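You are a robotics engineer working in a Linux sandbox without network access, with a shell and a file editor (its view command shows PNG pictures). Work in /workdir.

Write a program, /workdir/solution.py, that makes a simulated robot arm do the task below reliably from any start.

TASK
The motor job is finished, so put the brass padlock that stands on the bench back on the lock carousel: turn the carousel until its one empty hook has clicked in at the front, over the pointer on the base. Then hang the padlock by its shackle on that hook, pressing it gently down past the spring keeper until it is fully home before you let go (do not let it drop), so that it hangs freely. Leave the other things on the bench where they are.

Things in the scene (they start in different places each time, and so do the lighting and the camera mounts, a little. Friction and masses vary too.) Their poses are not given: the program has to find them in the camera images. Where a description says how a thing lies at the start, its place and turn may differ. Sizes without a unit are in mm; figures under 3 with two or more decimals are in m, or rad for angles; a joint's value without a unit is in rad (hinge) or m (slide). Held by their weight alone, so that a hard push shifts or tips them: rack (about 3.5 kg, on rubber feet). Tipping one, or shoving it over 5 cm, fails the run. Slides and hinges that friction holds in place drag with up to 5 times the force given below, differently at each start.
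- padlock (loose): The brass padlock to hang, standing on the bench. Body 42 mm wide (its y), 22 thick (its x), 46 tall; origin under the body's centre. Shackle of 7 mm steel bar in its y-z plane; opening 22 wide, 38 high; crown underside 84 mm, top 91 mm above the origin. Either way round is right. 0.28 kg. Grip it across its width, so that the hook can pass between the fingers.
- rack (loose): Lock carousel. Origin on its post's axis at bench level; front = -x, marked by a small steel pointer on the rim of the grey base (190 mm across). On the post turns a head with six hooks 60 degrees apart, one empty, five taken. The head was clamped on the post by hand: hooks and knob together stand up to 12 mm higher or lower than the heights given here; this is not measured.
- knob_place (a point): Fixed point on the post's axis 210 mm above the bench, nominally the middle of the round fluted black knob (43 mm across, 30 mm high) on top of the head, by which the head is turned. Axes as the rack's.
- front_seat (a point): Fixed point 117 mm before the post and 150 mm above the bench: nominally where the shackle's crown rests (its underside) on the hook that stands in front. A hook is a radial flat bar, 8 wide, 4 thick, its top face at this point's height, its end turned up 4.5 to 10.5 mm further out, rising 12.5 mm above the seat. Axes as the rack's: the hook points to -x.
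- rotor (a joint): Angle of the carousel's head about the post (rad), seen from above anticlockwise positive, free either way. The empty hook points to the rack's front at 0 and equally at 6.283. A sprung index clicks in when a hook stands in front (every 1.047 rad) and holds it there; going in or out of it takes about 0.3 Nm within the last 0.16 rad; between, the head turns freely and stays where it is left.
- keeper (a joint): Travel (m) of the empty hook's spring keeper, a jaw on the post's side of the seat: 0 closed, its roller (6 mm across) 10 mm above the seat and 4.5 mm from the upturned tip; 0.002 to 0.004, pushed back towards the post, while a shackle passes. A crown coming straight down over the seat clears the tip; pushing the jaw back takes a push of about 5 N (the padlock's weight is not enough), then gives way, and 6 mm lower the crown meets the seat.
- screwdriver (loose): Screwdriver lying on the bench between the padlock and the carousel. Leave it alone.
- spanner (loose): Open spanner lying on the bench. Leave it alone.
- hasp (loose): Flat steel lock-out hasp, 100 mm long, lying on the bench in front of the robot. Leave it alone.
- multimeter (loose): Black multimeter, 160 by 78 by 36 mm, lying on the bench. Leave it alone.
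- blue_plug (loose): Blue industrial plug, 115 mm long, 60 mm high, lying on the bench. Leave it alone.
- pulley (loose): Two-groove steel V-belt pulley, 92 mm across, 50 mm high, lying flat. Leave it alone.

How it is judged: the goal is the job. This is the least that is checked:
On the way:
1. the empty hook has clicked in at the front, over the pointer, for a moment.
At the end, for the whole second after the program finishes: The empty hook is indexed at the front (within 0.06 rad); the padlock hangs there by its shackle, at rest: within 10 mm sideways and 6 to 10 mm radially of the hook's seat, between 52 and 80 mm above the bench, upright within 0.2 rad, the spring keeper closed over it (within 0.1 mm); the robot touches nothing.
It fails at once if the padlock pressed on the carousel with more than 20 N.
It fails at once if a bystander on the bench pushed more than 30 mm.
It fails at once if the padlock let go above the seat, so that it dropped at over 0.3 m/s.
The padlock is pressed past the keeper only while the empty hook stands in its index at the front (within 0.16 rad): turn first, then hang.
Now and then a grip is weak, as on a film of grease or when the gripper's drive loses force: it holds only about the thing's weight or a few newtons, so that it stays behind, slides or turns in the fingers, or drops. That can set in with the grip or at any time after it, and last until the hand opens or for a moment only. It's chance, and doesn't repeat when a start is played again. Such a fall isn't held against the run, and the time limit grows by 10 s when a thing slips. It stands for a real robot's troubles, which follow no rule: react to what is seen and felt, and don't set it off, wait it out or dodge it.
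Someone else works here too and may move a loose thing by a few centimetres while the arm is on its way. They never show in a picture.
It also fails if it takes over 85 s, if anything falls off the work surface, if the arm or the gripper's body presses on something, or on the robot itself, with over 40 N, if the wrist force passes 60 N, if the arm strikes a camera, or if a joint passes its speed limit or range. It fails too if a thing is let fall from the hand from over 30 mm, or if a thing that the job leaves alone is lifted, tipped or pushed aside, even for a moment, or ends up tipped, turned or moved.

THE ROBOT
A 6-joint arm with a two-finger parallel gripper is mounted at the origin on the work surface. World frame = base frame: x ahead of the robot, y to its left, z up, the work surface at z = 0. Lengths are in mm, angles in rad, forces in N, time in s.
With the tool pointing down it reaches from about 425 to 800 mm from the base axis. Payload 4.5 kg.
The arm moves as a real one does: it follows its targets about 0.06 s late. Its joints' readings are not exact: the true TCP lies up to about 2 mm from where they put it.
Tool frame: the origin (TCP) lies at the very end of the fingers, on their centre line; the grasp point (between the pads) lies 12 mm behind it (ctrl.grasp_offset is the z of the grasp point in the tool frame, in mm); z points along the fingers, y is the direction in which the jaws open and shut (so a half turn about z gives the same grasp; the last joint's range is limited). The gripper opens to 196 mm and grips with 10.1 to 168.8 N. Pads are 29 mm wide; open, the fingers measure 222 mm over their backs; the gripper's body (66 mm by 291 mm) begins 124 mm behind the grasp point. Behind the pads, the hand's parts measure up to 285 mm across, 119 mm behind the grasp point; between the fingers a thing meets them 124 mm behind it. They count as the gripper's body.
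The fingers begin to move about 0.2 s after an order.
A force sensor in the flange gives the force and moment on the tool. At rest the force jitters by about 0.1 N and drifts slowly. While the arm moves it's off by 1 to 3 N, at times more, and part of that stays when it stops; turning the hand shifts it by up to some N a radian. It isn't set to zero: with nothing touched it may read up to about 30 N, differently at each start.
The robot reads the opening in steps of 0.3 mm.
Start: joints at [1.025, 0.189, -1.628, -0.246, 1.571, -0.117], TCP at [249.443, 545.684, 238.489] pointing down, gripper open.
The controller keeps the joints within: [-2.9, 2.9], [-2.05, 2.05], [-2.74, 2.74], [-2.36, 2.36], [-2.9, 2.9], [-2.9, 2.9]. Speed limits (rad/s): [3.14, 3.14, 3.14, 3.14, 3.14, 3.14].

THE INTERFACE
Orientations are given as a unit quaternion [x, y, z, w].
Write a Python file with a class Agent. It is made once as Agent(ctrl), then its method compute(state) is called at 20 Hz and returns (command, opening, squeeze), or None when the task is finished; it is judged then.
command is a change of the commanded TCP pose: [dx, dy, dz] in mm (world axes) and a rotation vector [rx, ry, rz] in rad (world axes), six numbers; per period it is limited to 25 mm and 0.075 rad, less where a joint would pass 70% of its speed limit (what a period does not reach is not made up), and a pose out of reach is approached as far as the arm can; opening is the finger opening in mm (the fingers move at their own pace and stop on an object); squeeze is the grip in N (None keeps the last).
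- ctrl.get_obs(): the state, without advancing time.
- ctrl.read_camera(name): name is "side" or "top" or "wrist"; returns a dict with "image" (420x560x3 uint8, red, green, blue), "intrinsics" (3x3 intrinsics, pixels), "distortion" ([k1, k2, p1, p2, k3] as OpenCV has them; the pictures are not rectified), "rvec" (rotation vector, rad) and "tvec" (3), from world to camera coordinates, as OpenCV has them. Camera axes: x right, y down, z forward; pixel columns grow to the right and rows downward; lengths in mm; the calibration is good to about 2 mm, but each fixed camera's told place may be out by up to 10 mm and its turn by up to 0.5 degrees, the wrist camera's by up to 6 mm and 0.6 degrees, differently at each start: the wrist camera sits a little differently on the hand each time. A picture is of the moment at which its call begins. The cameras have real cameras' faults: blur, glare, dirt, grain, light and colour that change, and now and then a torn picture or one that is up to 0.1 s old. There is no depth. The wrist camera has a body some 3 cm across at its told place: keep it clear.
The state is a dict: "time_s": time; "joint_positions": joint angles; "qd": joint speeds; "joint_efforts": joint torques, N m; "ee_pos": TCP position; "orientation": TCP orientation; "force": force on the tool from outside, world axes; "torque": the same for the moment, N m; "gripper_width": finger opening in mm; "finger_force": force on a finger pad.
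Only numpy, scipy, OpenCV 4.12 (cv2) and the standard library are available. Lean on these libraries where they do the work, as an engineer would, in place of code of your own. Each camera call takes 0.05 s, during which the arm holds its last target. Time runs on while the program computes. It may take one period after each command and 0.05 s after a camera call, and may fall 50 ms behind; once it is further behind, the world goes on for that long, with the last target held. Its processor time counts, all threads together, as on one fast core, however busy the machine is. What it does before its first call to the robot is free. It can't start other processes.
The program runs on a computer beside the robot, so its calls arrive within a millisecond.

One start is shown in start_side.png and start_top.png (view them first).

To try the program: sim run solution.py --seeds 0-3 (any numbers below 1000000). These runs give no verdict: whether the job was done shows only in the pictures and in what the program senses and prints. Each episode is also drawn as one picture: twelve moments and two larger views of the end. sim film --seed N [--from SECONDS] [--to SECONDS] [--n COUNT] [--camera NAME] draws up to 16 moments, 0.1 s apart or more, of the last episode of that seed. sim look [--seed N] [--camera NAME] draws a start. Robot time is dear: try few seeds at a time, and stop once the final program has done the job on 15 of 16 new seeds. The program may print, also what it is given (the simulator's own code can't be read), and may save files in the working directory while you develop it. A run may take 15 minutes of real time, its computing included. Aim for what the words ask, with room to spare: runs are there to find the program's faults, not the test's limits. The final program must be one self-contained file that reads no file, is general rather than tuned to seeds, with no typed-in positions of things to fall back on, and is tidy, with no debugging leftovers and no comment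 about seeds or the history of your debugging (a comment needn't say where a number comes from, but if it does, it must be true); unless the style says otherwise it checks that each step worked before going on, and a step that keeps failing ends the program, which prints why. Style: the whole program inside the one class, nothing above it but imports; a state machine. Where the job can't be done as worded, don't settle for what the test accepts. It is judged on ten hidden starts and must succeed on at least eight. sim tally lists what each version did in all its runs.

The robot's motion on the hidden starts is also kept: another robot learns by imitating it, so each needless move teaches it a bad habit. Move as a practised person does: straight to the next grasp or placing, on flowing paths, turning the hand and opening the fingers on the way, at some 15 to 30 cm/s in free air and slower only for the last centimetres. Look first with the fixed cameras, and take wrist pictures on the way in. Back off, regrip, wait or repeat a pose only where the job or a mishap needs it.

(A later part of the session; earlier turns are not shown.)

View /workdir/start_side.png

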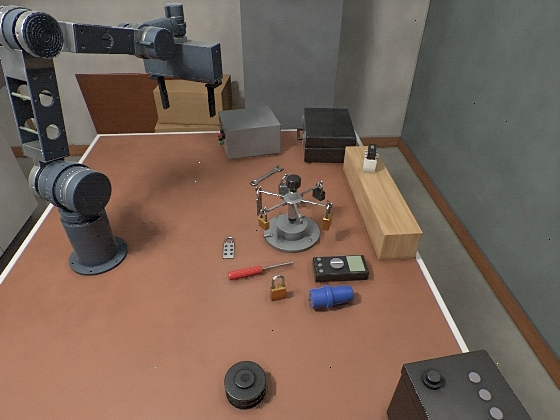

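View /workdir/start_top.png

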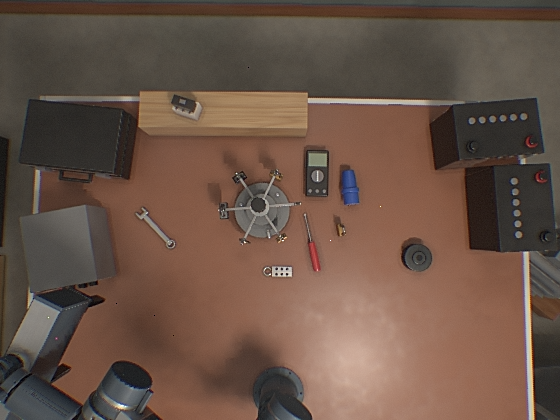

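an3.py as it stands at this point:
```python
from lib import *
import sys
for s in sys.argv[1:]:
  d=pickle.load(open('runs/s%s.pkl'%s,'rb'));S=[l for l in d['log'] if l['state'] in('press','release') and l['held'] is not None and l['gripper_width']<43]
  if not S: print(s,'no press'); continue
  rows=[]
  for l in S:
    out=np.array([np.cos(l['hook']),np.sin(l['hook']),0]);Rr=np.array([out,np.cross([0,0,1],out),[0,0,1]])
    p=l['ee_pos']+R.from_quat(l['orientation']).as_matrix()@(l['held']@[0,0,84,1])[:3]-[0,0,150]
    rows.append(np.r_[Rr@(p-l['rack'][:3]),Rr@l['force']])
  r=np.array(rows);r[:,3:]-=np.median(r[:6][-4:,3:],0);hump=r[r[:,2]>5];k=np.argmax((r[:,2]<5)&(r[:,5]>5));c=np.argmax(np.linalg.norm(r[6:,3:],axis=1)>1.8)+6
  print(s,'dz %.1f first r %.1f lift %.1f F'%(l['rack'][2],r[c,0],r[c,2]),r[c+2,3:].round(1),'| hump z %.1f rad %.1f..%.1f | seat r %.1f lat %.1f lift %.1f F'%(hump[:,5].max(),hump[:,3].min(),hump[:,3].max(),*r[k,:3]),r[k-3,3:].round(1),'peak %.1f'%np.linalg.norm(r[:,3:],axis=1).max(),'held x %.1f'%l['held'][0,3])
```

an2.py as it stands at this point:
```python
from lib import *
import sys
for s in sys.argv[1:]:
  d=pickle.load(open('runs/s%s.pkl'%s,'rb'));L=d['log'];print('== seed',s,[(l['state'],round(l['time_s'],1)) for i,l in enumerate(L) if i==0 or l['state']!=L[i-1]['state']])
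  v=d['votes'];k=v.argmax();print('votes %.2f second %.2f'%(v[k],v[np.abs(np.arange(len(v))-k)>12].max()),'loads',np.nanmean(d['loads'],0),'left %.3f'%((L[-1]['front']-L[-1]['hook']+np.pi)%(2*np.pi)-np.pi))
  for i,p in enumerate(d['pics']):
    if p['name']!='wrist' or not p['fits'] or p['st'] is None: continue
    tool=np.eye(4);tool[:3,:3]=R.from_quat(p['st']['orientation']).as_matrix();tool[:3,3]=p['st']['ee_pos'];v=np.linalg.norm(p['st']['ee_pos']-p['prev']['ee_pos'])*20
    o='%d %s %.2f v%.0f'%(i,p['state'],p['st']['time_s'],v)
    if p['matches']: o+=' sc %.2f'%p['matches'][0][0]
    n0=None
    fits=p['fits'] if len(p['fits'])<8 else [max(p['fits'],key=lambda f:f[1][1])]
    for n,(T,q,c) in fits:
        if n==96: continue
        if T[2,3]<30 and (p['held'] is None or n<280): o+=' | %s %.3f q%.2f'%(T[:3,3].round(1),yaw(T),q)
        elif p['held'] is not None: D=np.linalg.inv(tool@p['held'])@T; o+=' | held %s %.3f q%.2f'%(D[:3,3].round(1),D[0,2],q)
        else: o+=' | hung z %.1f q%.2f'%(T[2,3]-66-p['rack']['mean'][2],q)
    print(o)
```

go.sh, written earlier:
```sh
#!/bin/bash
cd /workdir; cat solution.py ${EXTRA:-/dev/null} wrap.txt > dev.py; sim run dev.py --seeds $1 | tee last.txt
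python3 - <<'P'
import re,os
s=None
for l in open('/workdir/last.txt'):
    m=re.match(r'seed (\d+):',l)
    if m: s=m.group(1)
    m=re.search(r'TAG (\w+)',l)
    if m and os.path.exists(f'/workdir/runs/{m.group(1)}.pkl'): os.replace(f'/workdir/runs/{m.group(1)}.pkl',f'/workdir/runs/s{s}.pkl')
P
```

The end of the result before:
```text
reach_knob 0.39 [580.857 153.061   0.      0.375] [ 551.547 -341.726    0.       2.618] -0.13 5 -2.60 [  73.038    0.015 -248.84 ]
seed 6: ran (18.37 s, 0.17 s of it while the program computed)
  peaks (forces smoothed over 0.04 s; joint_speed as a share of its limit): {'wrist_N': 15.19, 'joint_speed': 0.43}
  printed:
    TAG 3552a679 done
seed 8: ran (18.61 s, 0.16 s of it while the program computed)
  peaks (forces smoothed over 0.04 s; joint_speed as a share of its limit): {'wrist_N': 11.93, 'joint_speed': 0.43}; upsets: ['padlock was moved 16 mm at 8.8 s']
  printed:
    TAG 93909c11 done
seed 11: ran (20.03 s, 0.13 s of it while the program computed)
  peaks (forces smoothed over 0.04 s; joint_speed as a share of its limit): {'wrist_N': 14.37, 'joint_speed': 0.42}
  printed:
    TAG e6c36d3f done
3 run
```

```bash
cd /workdir; python3 an3.py 6 8 11; python3 an2.py 11 | head -2; EXTRA=inj_drop.txt ./go.sh 12-14
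```

```text
6 dz 10.6 first r 117.7 lift 12.5 F [3.6 0.7 3. ] | hump z 3.0 rad -0.8..4.3 | seat r 117.6 lat -0.4 lift 0.6 F [-0.3  0.8  1.1] peak 9.1 held x -0.3
8 dz 8.2 first r 117.8 lift 10.7 F [2.2 0.1 1.8] | hump z 2.6 rad -1.6..2.2 | seat r 117.5 lat -0.3 lift 0.3 F [-1.7  1.   1.5] peak 8.8 held x -0.3
11 dz -7.7 first r 117.9 lift 11.5 F [3.3 0.4 2.9] | hump z 3.5 rad -2.0..5.3 | seat r 118.1 lat -0.7 lift -1.1 F [0.3 1.  1.7] peak 9.3 held x 0.1
== seed 11 [('reach_knob', 0.0), ('turn_head', 3.8), ('reach_lock', 5.4), ('grip_lock', 10.7), ('carry', 11.1), ('press', 15.6), ('release', 17.8), ('inspect', 18.6), ('done', 18.7)]
votes 3.67 second -0.02 loads [0.178 0.054 0.178 0.174 0.154 0.181] left 0.017
seed 12: ran (81.32 s, 0.32 s of it while the program computed)
  peaks (forces smoothed over 0.04 s; joint_speed as a share of its limit): {'wrist_N': 10.51, 'joint_speed': 0.43}
  printed:
    11.7 s: the padlock slipped, trying again.
    17.7 s: the padlock had fallen over, trying again.
    19.8 s: the padlock slipped, trying again.
    29.1 s: the padlock slid in the fingers, trying again.
    40.4 s: the padlock slipped, trying again.
    54.5 s: the padlock slid in the fingers, trying again.
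    69.1 s: the padlock slid in the fingers, trying again.
    TAG 9e4f7c16 carry
seed 13: stopped at 80.05 s: the program stopped with an error, or used up its computing time (80.05 s, 0.6 s of it while the program computed)
  peaks (forces smoothed over 0.04 s; joint_speed as a share of its limit): {'wrist_N': 10.71, 'joint_speed': 0.46}; upsets: ['padlock was moved 32 mm at 8.3 s']
  printed:
    Traceback (most recent call last):
      File "/workdir/dev.py", line 1080, in compute
        if r is None or len(s.log) % 100000 == 0: s.dump()
                                                  ~~~~~~^^
      File "/workdir/dev.py", line 1085, in dump
        pickle.dump(dict(log=s.log, pics=s.pics, mount=s.mount, votes=s.front_votes, loads=s.hook_loads), open('/workdir/runs/%s.pkl' % tag, 'wb'))
        ~~~~~~~~~~~^^^^^^^^^^^^^^^^^^^^^^^^^^^^^^^^^^^^^^^^^^^^^^^^^^^^^^^^^^^^^^^^^^^^^^^^^^^^^^^^^^^^^^^^^^^^^^^^^^^^^^^^^^^^^^^^^^^^^^^^^^^^^^^^
    OSError: [Errno 27] File too large
    12.0 s: the padlock slipped, trying again.
    18.2 s: the padlock had fallen over, trying again.
    27.0 s: the padlock slid in the fingers, trying again.
    34.9 s: the padlock could not be reached, trying again.
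    40.9 s: the padlock had fallen over, trying again.
    49.0 s: the padlock slid in the fingers, trying again.
    56.9 s: the padlock could not be reached, trying again.
    62.9 s: the padlock had fallen over, trying again.
    71.1 s: the padlock slid in the fingers, trying again.
    79.2 s: the padlock could not be reached, trying again.
seed 14: ran (16.72 s, 0.32 s of it while the program computed)
  peaks (forces smoothed over 0.04 s; joint_speed as a share of its limit): {'wrist_N': 12.82, 'joint_speed': 0.43}
  printed:
    11.1 s: the padlock slipped, trying again.
    14.2 s: the padlock slipped, trying again.
    Giving up: the padlock lies too close to the carousel.
    TAG e19de687 failed
seed 12 drawn, picture: /workdir/pics/film_30_12.png
seed 13 drawn, picture: /workdir/pics/film_30_13.png
seed 14 drawn, picture: /workdir/pics/film_30_14.png
3 run
```

```bash
cd /workdir && cat -n solution.py | sed -n 1,520p
```

```bash
cd /workdir && cat -n solution.py | sed -n 520,1100p
```

View /workdir/pics/film_30_12.png

```text
     1	from collections import deque
     2	
     3	import cv2
     4	import numpy as np
     5	from scipy.interpolate import BSpline
     6	from scipy.spatial.transform import Rotation
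     7	
     8	
     9	class Agent:
    10	    """Turns the lock carousel's empty hook to the front and hangs the padlock on it.
    11	
    12	    A state machine: each state is a generator that yields one command per period and returns
    13	    the name of the next state. Things are found by fitting edge models to the pictures.
    14	    The hand always points down: a hand pose is (x, y, z, yaw), a waypoint is a hand pose and a speed limit.
    15	    Units: mm, rad, N, s.
    16	    """
    17	
    18	    PERIOD = 0.05
    19	    FAST, ACCEL, TURN_RATE = 280.0, 750.0, 1.3
    20	    WRIST_RANGE = 2.7          # the last joint is kept within this
    21	    PICTURE_LAG = 0.004        # a moving picture shows the scene this much earlier
    22	    BODY_BACK = 130.5          # from the fingertips to the nearest wide part of the hand
    23	
    24	    SEAT_RADIUS, SEAT_HEIGHT, HOOK_TOP, KNOB_TOP = 117.0, 150.0, 162.5, 225.0
    25	    SIXTH = np.pi / 3
    26	    CROWN = 84.0               # underside of the shackle's crown above the padlock's origin
    27	    LOCK_MIDDLE = 23.0         # of its body, likewise
    28	
    29	    GRIP_HEIGHT = 16.0         # of the fingertips above the padlock's origin
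    30	    THREAD_LIFT = 22.0         # of the crown above the seat while it passes over the hook's tip
    31	    KNOB_OPENING, LOCK_OPENING = 68.0, 58.0
    32	    KNOB_SQUEEZE, LOCK_SQUEEZE = 50.0, 110.0
    33	    TIGHTEST = 168.0
    34	    PINCH = 10.1               # lets the padlock pivot between the pads
    35	    MAX_TRIES = 4
    36	
    37	    # A fallen padlock: the height of its axis, the pinch's distance from its underside, the fingertips'
    38	    # distance from its body's middle, their height, and the opening.
    39	    FALLEN = {"flat": (11.0, 69.0, 55.0, 4.0, 54.0), "on edge": (21.0, 86.0, 72.0, 13.0, 28.0)}
    40	
    41	    def __init__(self, ctrl):
    42	        cv2.setNumThreads(1)
    43	        self.ctrl = ctrl
    44	        self.build_models()
    45	        self.states = {f.__name__: f for f in (
    46	            self.survey, self.reach_knob, self.turn_head, self.reach_lock, self.grip_lock, self.carry, self.press,
    47	            self.release, self.inspect, self.regrip, self.after_slip, self.put_down, self.recentre, self.search,
    48	            self.stand_up)}
    49	        self.state, self.running = "survey", None
    50	        self.tries = {}
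    51	        self.obs = self.previous = None
    52	        self.forces = deque(maxlen=10)
    53	        self.hand = self.turned = None    # the commanded hand pose, and its rotation
    54	        self.opening, self.squeeze = self.KNOB_OPENING, self.KNOB_SQUEEZE
    55	        self.mount = None          # tool frame to wrist camera frame, once calibrated
    56	        self.rack = self.lock = None
    57	        self.held = None           # the padlock's pose in the tool frame
    58	        self.rest = "standing"     # how it rests on the bench
    59	        self.picked_at = None      # the hand pose at its pick
    60	        self.unloaded, self.regripped = None, False    # the force reading before it touches the hook
    61	        self.grip_width, self.grip_picture, self.home = 0.0, None, False
    62	        self.aim = 1.0             # how far outside the seat the crown is lowered
    63	        self.fronts = np.pi + np.arange(-90, 91) * 0.01    # directions in which the arm can serve a hook
    64	        self.front_votes = np.zeros(len(self.fronts))
    65	        self.hook_loads = []
    66	
    67	    def compute(self, state):
    68	        self.previous, self.obs = self.obs or state, state
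    69	        self.forces.append(state["force"])
    70	        if self.hand is None:
    71	            self.turned = Rotation.from_quat(state["orientation"])
    72	            self.hand = np.r_[state["ee_pos"], self.heading(self.tool())]
    73	        while self.state in self.states:
    74	            self.running = self.running or self.states[self.state]()
    75	            try:
    76	                return next(self.running), self.opening, self.squeeze
    77	            except StopIteration as end:
    78	                self.state, self.running = end.value, None
    79	        return None
    80	
    81	    def retry(self, state, reason):
    82	        """The state to go on with after a failed step, unless it has failed too often."""
    83	        self.tries[reason] = self.tries.get(reason, 0) + 1
    84	        if self.tries[reason] >= self.MAX_TRIES:
    85	            print(f"Giving up: {reason}.")
    86	            return "failed"
    87	        print(f"{self.obs['time_s']:.1f} s: {reason}, trying again.")
    88	        return state
    89	
    90	    def lost(self):
    91	        """The state to go on with when the padlock has left the hand."""
    92	        self.held = None
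    93	        return "release" if self.from_post(self.hand) < 150 and self.hand[2] > 60 else "search"
    94	
    95	    # ---------------------------------------------------------------- states
    96	
    97	    def survey(self):
    98	        """Calibrate the wrist camera and find the carousel and the padlock with the fixed cameras."""
    99	        self.opening = self.obs["gripper_width"]
   100	        if self.mount is None and not self.calibrate_wrist():
   101	            problem = "the wrist camera does not see the fingers"
   102	        else:
   103	            top, side = self.fixed_view("top"), self.fixed_view("side")
   104	            if not self.find_rack(top, side):
   105	                problem = "the carousel was not found"
   106	            elif not self.find_lock(top, side, 150, ["standing"]):
   107	                problem = "the padlock was not found"
   108	            else:
   109	                return "reach_knob"
   110	        yield self.move_to(self.hand)
   111	        return self.retry("survey", problem)
   112	
   113	    def reach_knob(self):
   114	        """Fly to the knob with the hand turned so that the whole turn fits the wrist's range, and grip it."""
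   115	        self.opening, self.squeeze = self.KNOB_OPENING, self.KNOB_SQUEEZE
   116	        start, turn = self.hand.copy(), self.turn_left()
   117	        middle = self.free_yaw(self.rack["mean"])
   118	        yaws = middle + np.linspace(-1, 1, 41) * self.WRIST_RANGE
   119	        yaws = yaws[np.abs(yaws + turn - middle) < self.WRIST_RANGE - 0.4]
   120	        yaw = yaws[np.argmin(np.abs(yaws - start[3]) + 0.6 * np.abs(yaws + turn / 2 - middle))]
   121	
   122	        def route():
   123	            post, top = self.rack["mean"][:2], self.KNOB_TOP + self.rack["mean"][2]
   124	            away = start[:2] - post
   125	            near = post + away * min(0.5, 130 / (np.linalg.norm(away) + 1))
   126	            return [(*near, top + 75, yaw, self.FAST), (*post, top + 62, yaw, 130),
   127	                    (*post, top + 10, yaw, 100), (*post, top - 25, yaw, 70)]
   128	
   129	        self.rack["seen"] = 0
   130	        arrived = yield from self.glide(route, lambda: self.watch_rack(self.wrist_view()), 200, self.rack, 35)
   131	        if not arrived:
   132	            yield from self.rise(self.KNOB_TOP + 60)
   133	            return self.retry("survey", "the knob could not be reached")
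   134	        yield from self.close()
   135	        if not 36 < self.obs["gripper_width"] < 48:
   136	            yield from self.open(self.KNOB_OPENING)
   137	            yield from self.rise(self.KNOB_TOP + 60)
   138	            return self.retry("reach_knob", "the knob is not between the fingers")
   139	        return "turn_head"
   140	
   141	    def turn_head(self):
   142	        """Turn the knob until the empty hook stands over the pointer, watching that the head follows."""
   143	        start, middle = self.hand.copy(), self.free_yaw(self.hand)
   144	        planned = self.turn_left()
   145	        offset = self.rack["mean"][3] - start[3]
   146	
   147	        def route():
   148	            goal = self.nearest(self.front() - self.empty_hook() * self.SIXTH - offset, start[3] + planned, 2 * np.pi)
   149	            return [(*start[:3], np.clip(goal, middle - self.WRIST_RANGE, middle + self.WRIST_RANGE), self.FAST)]
   150	
   151	        def follows():
   152	            expected = self.heading(self.tool(), self.hand[3]) + offset
   153	            view = self.wrist_view()
   154	            sighting = self.sight_head(view, self.SIXTH / 2)
   155	            self.rack["mean"][3] = expected
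   156	            if sighting is not None:
   157	                # A slipping head can only fall behind, and by less than a sixth between two pictures.
   158	                angle = self.nearest(self.heading(sighting[0]), expected - 0.38 * np.sign(planned), self.SIXTH)
   159	                self.read_pointer(view, self.placed((*sighting[0][:3, 3], angle)), 0.5)
   160	                self.rack["mean"][3] = angle
   161	            return abs(self.rack["mean"][3] - expected) < 0.05 + 0.03 * view["spin"]
   162	
   163	        yield from self.glide(route, follows, every=12, until=lambda: self.obs["finger_force"] < 0.3 * self.squeeze)
   164	        yield from self.open(self.KNOB_OPENING)
   165	        follows()
   166	        self.rack["cov"] += np.diag([1, 1, 0, 0.015]) ** 2
   167	        if abs(self.turn_left()) < 0.06:
   168	            if not self.home:
   169	                return "reach_lock"
   170	            yield from self.rise(self.KNOB_TOP + 30)
   171	            return "done"
   172	        if abs(self.hand[3] + self.turn_left() - middle) > self.WRIST_RANGE - 0.1:
   173	            return self.retry("reach_knob", "the empty hook is not at the front")
   174	        yield from self.close()
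   175	        return self.retry("turn_head", "the empty hook is not at the front")
   176	
   177	    def reach_lock(self):
   178	        """Fly to the standing padlock and lower the open fingers on both sides of it."""
   179	        self.opening, self.squeeze = self.LOCK_OPENING, self.LOCK_SQUEEZE
   180	        start = self.hand.copy()
   181	        self.lock["mean"][3] = self.choose_yaw(self.lock["mean"])
   182	        self.lock["seen"] = 0
   183	
   184	        def route():
   185	            x, y, _, yaw = self.lock["mean"]
   186	            return self.descent(start, (x, y, self.grip_height(), yaw), 95)
   187	
   188	        if not (yield from self.glide(route, self.watch_lock, 260, self.lock, 95 - self.grip_height())):
   189	            return self.retry("search", "the padlock could not be reached")
   190	        return "grip_lock"
   191	
   192	    def grip_lock(self):
   193	        """Close on the padlock and note where it sits in the hand."""
   194	        yield from self.close()
   195	        if not 33 < self.obs["gripper_width"] < 45:
   196	            yield from self.open(self.LOCK_OPENING)
   197	            return self.retry("search", "the padlock is not between the fingers")
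   198	        if self.obs["finger_force"] < 0.3 * self.squeeze:
   199	            yield from self.open(self.LOCK_OPENING)
   200	            return self.retry("grip_lock", "the grip is weak")
   201	        inside = np.linalg.inv(self.tool()) @ self.placed(self.lock["mean"])
   202	        self.held = self.pose((inside[0, 3], 0, inside[2, 3]), (np.pi, 0, 0))    # the fingers centre and square it
   203	        self.picked_at = self.hand.copy()
   204	        self.note_grip()
   205	        self.rack["cov"] += np.diag([1.5, 1.5, 1, 0.01]) ** 2
   206	        self.rack["seen"] = 0
   207	        return "carry"
   208	
   209	    def carry(self):
   210	        """Lift the padlock, bring it round to the front and pass its shackle over the hook's tip."""
   211	        start = self.hand.copy()
   212	        away = start[:2] - self.rack["mean"][:2]
   213	        side = self.nearest(np.arctan2(away[1], away[0]) - self.hook_angle(), 0, 2 * np.pi)
   214	        lifted = start[2] > self.picked_at[2] + 12
   215	        slipped = bumped = False
   216	        free = self.obs["force"]
   217	
   218	        def route():
   219	            level = self.at_hook(self.SEAT_RADIUS, self.THREAD_LIFT)[2]
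   220	            way, radius = [], np.linalg.norm(away)
   221	            if start[2] < level - 20 and radius < 175:    # out from under the hooks first
   222	                clear, low, radius = self.rack["mean"][:2] + 210 * self.unit(away), max(start[2], self.picked_at[2] + 25), 210
   223	                way = [(*start[:2], low, start[3], 120), (*clear, low, start[3], 150), (*clear, level, start[3], 200)]
   224	            elif start[2] < level - 20:
   225	                way = [(*start[:2], (start[2] + level) / 2 + 5, start[3], 200), (*start[:2], level + 15, start[3], self.FAST)]
   226	            if abs(side) > 0.45:
   227	                way.append((*self.at_hook(225, self.THREAD_LIFT, np.clip(0.5 * side, -0.8, 0.8)), self.FAST))
   228	            way += [(*self.at_hook(r, self.THREAD_LIFT), speed) for r, speed in ((195, 140), (150, 70)) if way or r < radius]
   229	            return way + [(*self.at_hook(self.SEAT_RADIUS + self.aim, self.THREAD_LIFT), 45)]
   230	
   231	        def in_trouble():
   232	            nonlocal lifted, slipped, bumped, free
   233	            if not lifted and self.obs["ee_pos"][2] > self.picked_at[2] + 10:
   234	                lifted, slipped = True, self.slide(self.wrist_view()) != 0
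   235	            if self.from_post(self.obs["ee_pos"]) > 140 or self.hand[2] < self.picked_at[2] + 50:
   236	                free = self.obs["force"]
   237	            bumped = np.linalg.norm(self.obs["force"] - free) > 7
   238	            if self.obs["finger_force"] < 0.6 * self.previous["finger_force"]:
   239	                self.squeeze, slipped = self.TIGHTEST, True
   240	            return slipped or bumped or self.grip_changed()
   241	
   242	        def watch():
   243	            nonlocal slipped
   244	            view = self.wrist_view()
   245	            self.watch_rack(view)
   246	            slipped = not self.allow_for(self.slide(view))
   247	
   248	        arrived = yield from self.glide(route, watch, 160, self.rack, 40, until=in_trouble)
   249	        if slipped or self.grip_changed():
   250	            return self.retry("after_slip", "the padlock slipped")
   251	        if bumped:
   252	            yield self.move_to(np.r_[self.obs["ee_pos"][:2] + 5 * self.outward(), self.hand[2:]])
   253	            return self.retry("put_down", "the shackle ran into the hook")
   254	        if arrived and abs(self.turn_left()) < 0.1:
   255	            self.unloaded, self.regripped = np.median(self.forces, axis=0), False
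   256	            return "press"
   257	        return self.retry("put_down", "the empty hook is not where it was left")
< truncated lines 258-271 >
...8.5 and (lift < 7 or touched - lift > 9 or self.regripped and stalled):
   272	                self.home = True
   273	                return "release"
   274	            if lift < -5 or self.grip_changed():
   275	                return self.retry("regrip" if self.regripped or force[2] > 1.5 else "after_slip", "the padlock slid in the fingers")
   276	            if stalled > 10 or np.linalg.norm(force) > 15:
   277	                break
   278	            pace = min(np.interp(lift, (3, 6, 16, 19), (0.35, 0.6, 0.6, 1.2)), 0.12 * (11 - np.linalg.norm(force)))
   279	            radial = force @ out
   280	            yield self.move_to(self.hand + np.r_[0.06 * (radial - np.clip(radial, -2.5, 2.5)) * out - [0, 0, pace], 0])
   281	        yield self.move_to(self.eased())
   282	        if self.regripped or self.slide(self.wrist_view()) != 0:
   283	            return self.retry("regrip", "the padlock slid in the fingers")
   284	        radial = force @ out
   285	        self.aim = self.aim + 2.5 * np.sign(radial) if abs(radial) > 2 else 3.5 if self.aim < 2 else -1.5
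   286	        way = [(*self.hand[:2], seat + self.THREAD_LIFT, self.hand[3], 40), (*self.at_hook(self.SEAT_RADIUS + self.aim, self.THREAD_LIFT), 40)]
   287	        yield from self.glide(lambda: way)
   288	        return self.retry("press", "the shackle does not pass the keeper")
   289	
   290	    def release(self):
   291	        """Take the pressure off, let go and draw back to where the wrist camera sees the hook."""
   292	        self.opening = self.LOCK_OPENING + 6
   293	        yield self.move_to(self.eased())
   294	        yield from self.open(self.opening)
   295	        self.held = None
   296	        start, out = self.hand.copy(), self.outward()
   297	        yield from self.glide(lambda: [(*(start[:2] + 30 * out), start[2] + 4, start[3], 150),
   298	                                       (*(start[:2] + 50 * out), start[2] + 25, start[3], 200)])
   299	        return "inspect"
   300	
   301	    def inspect(self):
   302	        """See that the padlock hangs on the hook and that the hook is still over the pointer."""
   303	        for _ in range(4):
   304	            yield self.move_to(self.hand)
   305	            view = self.wrist_view()
   306	            self.watch_rack(view)
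   307	            if self.is_hanging(view):
   308	                break
   309	        else:
   310	            self.home = False
   311	            return self.retry("search", "the padlock is not on the hook")
   312	        if not self.home:
   313	            return "regrip"
   314	        if abs(self.turn_left()) > 0.06:
   315	            return self.retry("recentre", "the hook has left its index")
   316	        return "done"
   317	
   318	    # ---------------------------------------------------------------- states that follow a mishap
   319	
   320	    def regrip(self):
   321	        """Take a fresh grip on the padlock where it sits on the keeper."""
   322	        yield self.move_to(self.eased())
   323	        yield from self.open(self.LOCK_OPENING + 6)
   324	        self.squeeze = self.LOCK_SQUEEZE
   325	        self.held = self.pose((0, 0, self.GRIP_HEIGHT), (np.pi, 0, 0))
   326	        way = [(*self.at_hook(self.SEAT_RADIUS + 1.5, 11), 60)]
   327	        if self.from_post(self.hand) > 150:
   328	            way.insert(0, (*self.at_hook(145, 11), 120))
   329	        yield from self.glide(lambda: way)
   330	        yield from self.hold(4)
   331	        self.unloaded, self.regripped = self.obs["force"], True
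   332	        yield from self.close()
   333	        if not 39 < self.grip_width < 45:
   334	            return self.retry("release", "the padlock is not between the fingers")
   335	        return "press"
   336	
   337	    def after_slip(self):
   338	        """Go on according to whether the padlock is still in the hand, how far it has slid, and where it is."""
   339	        yield from self.hold(2)
   340	        slide = None if self.grip_changed() else self.slide(self.wrist_view())
   341	        yield from self.hold(1)
   342	        if self.obs["gripper_width"] < 30:
   343	            return self.lost()
   344	        over_seat = self.hand[2] - self.at_hook(self.SEAT_RADIUS, 0)[2]
   345	        if self.from_post(self.hand) < self.SEAT_RADIUS + 6 and over_seat > 0:
   346	            yield from self.touch_down(self.hand[2] - over_seat + 8)
   347	            return "regrip"
   348	        if over_seat > 0 and not self.grip_changed() and self.allow_for(slide):
   349	            return "carry"
   350	        return "put_down"
   351	
   352	    def put_down(self):
   353	        """Stand the padlock where it was picked up and let go. How far it has slid out is felt for."""
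   354	        start, place = self.hand.copy(), self.picked_at
   355	        highest = 48.0 if self.obs["gripper_width"] > 39 else 78.0
   356	        way = []
   357	        if np.linalg.norm(start[:2] - place[:2]) > 15:
   358	            top = highest + 95
   359	            if self.from_post(start) < 185:
   360	                level = max(start[2], self.at_hook(self.SEAT_RADIUS, self.THREAD_LIFT)[2])
   361	                way = [(*start[:2], level, start[3], 40), (*self.at_hook(210, self.THREAD_LIFT), 120)]
   362	            clear = way[-1] if way else start
   363	            way += [(*clear[:2], top, clear[3], 200), (*place[:2], top, place[3], self.FAST), (*place[:2], top - 50, place[3], 150)]
   364	        way.append((*place[:2], highest if way else min(highest, start[2]), place[3], 100))
   365	        yield from self.glide(lambda: way, until=lambda: self.obs["gripper_width"] < 30)
   366	        if self.obs["gripper_width"] < 30:
   367	            return self.lost()
   368	        yield from self.touch_down(place[2])
   369	        yield from self.open(self.LOCK_OPENING)
   370	        self.held = None
   371	        self.lock["cov"] += np.diag([4, 4, 0, 0.1]) ** 2
   372	        return "reach_lock" if abs(self.turn_left()) < 0.1 else "recentre"
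   373	
   374	    def recentre(self):
   375	        """Go up and back to the knob."""
   376	        yield from self.rise(self.KNOB_TOP + 50)
   377	        return "reach_knob"
   378	
   379	    def search(self):
   380	        """Rise to where the wrist camera overlooks the place, and look for the padlock on the bench."""
   381	        self.opening = self.LOCK_OPENING + 30
   382	        start = self.hand.copy()
   383	        if start[2] < 190:
   384	            back = start[:2] - 25 * np.array([np.cos(start[3]), np.sin(start[3])])
   385	            yield from self.glide(lambda: [(*start[:2], max(start[2], 130), start[3], 200), (*back, 200, start[3], 200)])
   386	        yield from self.hold(2)
   387	        wrist, side = self.wrist_view(), self.fixed_view("side")
   388	        self.hide_locks(wrist, wrist["free"], self.placed(self.rack["mean"]))
   389	        if self.find_lock(wrist, side, 100, self.lock_models) or self.find_lock(self.fixed_view("top"), side, 100, self.lock_models):
   390	            return "reach_lock" if self.rest == "standing" else "stand_up"
   391	        away = self.unit(self.hand[:2] - self.rack["mean"][:2])
   392	        aside = (*(self.hand[:2] + 40 * away), self.hand[2] + 50, self.hand[3], 200)
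   393	        yield from self.glide(lambda: [aside])
   394	        return self.retry("search", "the padlock was not found on the bench")
   395	
   396	    def stand_up(self):
   397	        """Pinch a fallen padlock's shackle lightly and swing it upright about its lower edge."""
   398	        under, pinch, reach, height, self.opening = self.FALLEN[self.rest]
   399	        self.squeeze = self.PINCH
   400	        start, flip = self.hand.copy(), self.choose_yaw(self.lock["mean"]) - self.lock["mean"][3]
   401	        self.lock["seen"] = 0
   402	
   403	        def grip():
   404	            return np.r_[self.apply(self.placed(self.lock["mean"]), (reach, 0, height)), self.lock["mean"][3] + flip]
   405	
   406	        if self.meets_hooks(grip()):
   407	            print("Giving up: the padlock lies too close to the carousel.")
   408	            return "failed"
   409	        if not (yield from self.glide(lambda: self.descent(start, grip(), 60), self.watch_lock, 260, self.lock, 50)):
   410	            return self.retry("search", "the fallen padlock could not be reached")
   411	        yield from self.close()
   412	        start, lying = self.hand.copy(), self.placed(self.lock["mean"])
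   413	        way = []
   414	        for angle in np.linspace(0, np.pi / 2, 8)[1:]:
   415	            swung = Rotation.from_rotvec((0, -angle, 0)).apply((pinch, 0, under)) - (pinch, 0, under + 1.2)
   416	            way.append((*(start[:3] + lying[:3, :3] @ swung), start[3], 70))
   417	        yield from self.glide(lambda: way)
   418	        yield from self.open(self.LOCK_OPENING)
   419	        turn = 0 if self.rest == "flat" else np.pi / 2
   420	        self.lock = self.track(lying @ self.pose((-self.LOCK_MIDDLE - under, 0, 0), (0, 0, turn)), (6, 6, 0.1, 0.15))
   421	        self.rest = "standing"
   422	        yield from self.rise(105)
   423	        return self.retry("reach_lock", "the padlock had fallen over")
   424	
   425	    # ---------------------------------------------------------------- geometry of the job
   426	
   427	    def front(self):
   428	        return self.fronts[np.argmax(self.front_votes)]
   429	
   430	    def empty_hook(self):
   431	        return int(np.argmin(np.nanmean(self.hook_loads, axis=0)))
   432	
   433	    def hook_angle(self):
   434	        return self.rack["mean"][3] + self.empty_hook() * self.SIXTH
   435	
   436	    def turn_left(self):
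   437	        return self.nearest(self.front() - self.hook_angle(), 0, 2 * np.pi)
   438	
   439	    def free_yaw(self, place):
   440	        """The hand's yaw at which the last joint is in mid range when the hand is at the place."""
   441	        here = self.obs["ee_pos"]
   442	        return (self.heading(self.tool(), self.hand[3]) + self.obs["joint_positions"][5]
   443	                + np.arctan2(place[1], place[0]) - np.arctan2(here[1], here[0]))
   444	
   445	    def choose_yaw(self, place):
   446	        """Of the two ways round to grip, the one with the least turning from here and on to the hook."""
   447	        middle = self.free_yaw(place)
   448	        yaws = self.nearest(place[3], middle, np.pi) + np.pi * np.array([-1, 0, 1])
   449	        yaws = yaws[np.abs(yaws - middle) < self.WRIST_RANGE - 0.3]
   450	        return yaws[np.argmin(np.abs(yaws - self.hand[3]) + 1.2 * np.abs(yaws - self.front() + np.pi))]
   451	
   452	    def descent(self, start, goal, gate):
   453	        """Waypoints from a hand pose to a grip on the bench, coming straight down from the gate's height."""
   454	        x, y, z, yaw = goal
   455	        post, over = self.rack["mean"][:2], self.KNOB_TOP + self.rack["mean"][2]
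   456	        way = [(x, y, 165, yaw, 200), (x, y, gate - 15, yaw, 130), (x, y, z, yaw, 70)]
   457	        if np.linalg.norm(start[:2] - post) < 40:
   458	            out = post + 150 * self.unit(np.array([x, y]) - post)
   459	            return [(*start[:2], over + 10, start[3], 200), (*start[:2], over + 45, start[3], self.FAST),
   460	                    (*out, over + 10, (start[3] + yaw) / 2, self.FAST)] + way
   461	        return way if start[2] > gate else [(x, y, max(z, start[2] - 5), yaw, 70), way[-1]]
   462	
   463	    def meets_hooks(self, hand):
   464	        """Whether the hand's body would stand over the circle of the hooks."""
   465	        post = self.apply(np.linalg.inv(self.placed(hand)), self.rack["mean"][:3])
   466	        return np.linalg.norm(np.maximum(np.abs(post[:2]) - [33, 146], 0)) < 142
   467	
   468	    def grip_height(self):
   469	        """Height of the fingertips on the standing padlock: deep, unless the hand's body must clear the hooks."""
   470	        height = self.HOOK_TOP + self.rack["mean"][2] + 6 - self.BODY_BACK
   471	        if not self.meets_hooks(self.lock["mean"]):
   472	            return self.GRIP_HEIGHT
   473	        return max(height, self.GRIP_HEIGHT) if height < 33 else 52.0    # by the shackle's legs, if need be
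   474	
   475	    def at_hook(self, radius, lift, aside=0.0):
   476	        """The hand pose that puts the held padlock's crown at a radius from the post and a height over the seat."""
   477	        x, y, dz, _ = self.rack["mean"]
   478	        angle = self.hook_angle()
   479	        yaw = self.nearest(angle + np.pi, self.free_yaw((x, y)), 2 * np.pi)
   480	        crown = self.attitude(yaw).apply(self.apply(self.held, (0, 0, self.CROWN)))
   481	        place = np.array([x + radius * np.cos(angle + aside), y + radius * np.sin(angle + aside), self.SEAT_HEIGHT + dz + lift])
   482	        return np.r_[place - crown, yaw]
   483	
   484	    def outward(self):
   485	        return np.array([np.cos(self.hook_angle()), np.sin(self.hook_angle())])
   486	
   487	    def from_post(self, place):
   488	        return np.linalg.norm(place[:2] - self.rack["mean"][:2])
   489	
   490	    def grip_changed(self):
   491	        return abs(self.obs["gripper_width"] - self.grip_width) > 2
   492	
   493	    def eased(self):
   494	        """The hand pose that stops pushing down."""
   495	        return np.r_[self.hand[:2], max(self.hand[2], self.obs["ee_pos"][2]), self.hand[3]]
   496	
   497	    # ---------------------------------------------------------------- motion
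   498	
   499	    def move_to(self, hand):
   500	        """The command that takes the commanded pose to the given one."""
   501	        attitude = self.attitude(hand[3])
   502	        command = np.r_[hand[:3] - self.hand[:3], (attitude * self.turned.inv()).as_rotvec()]
   503	        self.hand, self.turned = np.array(hand, float), attitude
   504	        return command
   505	
   506	    def glide(self, route, watch=None, within=np.inf, target=None, stand_off=0.0, every=4, until=None):
   507	        """Follow a spline through route(), whose waypoints may shift as pictures come in.
   508	
   509	        watch() is called every few periods over the last `within` mm. The last `stand_off` mm are
   510	        entered only once the wrist camera has confirmed `target`. The move is braked to a halt if
   511	        watch() returns False or until() is true, and broken off if the hand hits something.
   512	        Returns whether the end was reached.
   513	        """
   514	        points = np.vstack([np.r_[self.hand, self.FAST], route()])
   515	        degree = min(2, len(points) - 1)
   516	        knots = np.r_[[0] * degree, np.linspace(0, 1, len(points) - degree + 1), [1] * degree]
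   517	        lever = self.FAST / self.TURN_RATE
   518	        most = np.array([4, 4, 4, 0.02, self.FAST])
   519	        gain = self.ACCEL * self.PERIOD
   520	        u, speed, since, waited, halt = 0.0, 0.0, 0, 0, False
```

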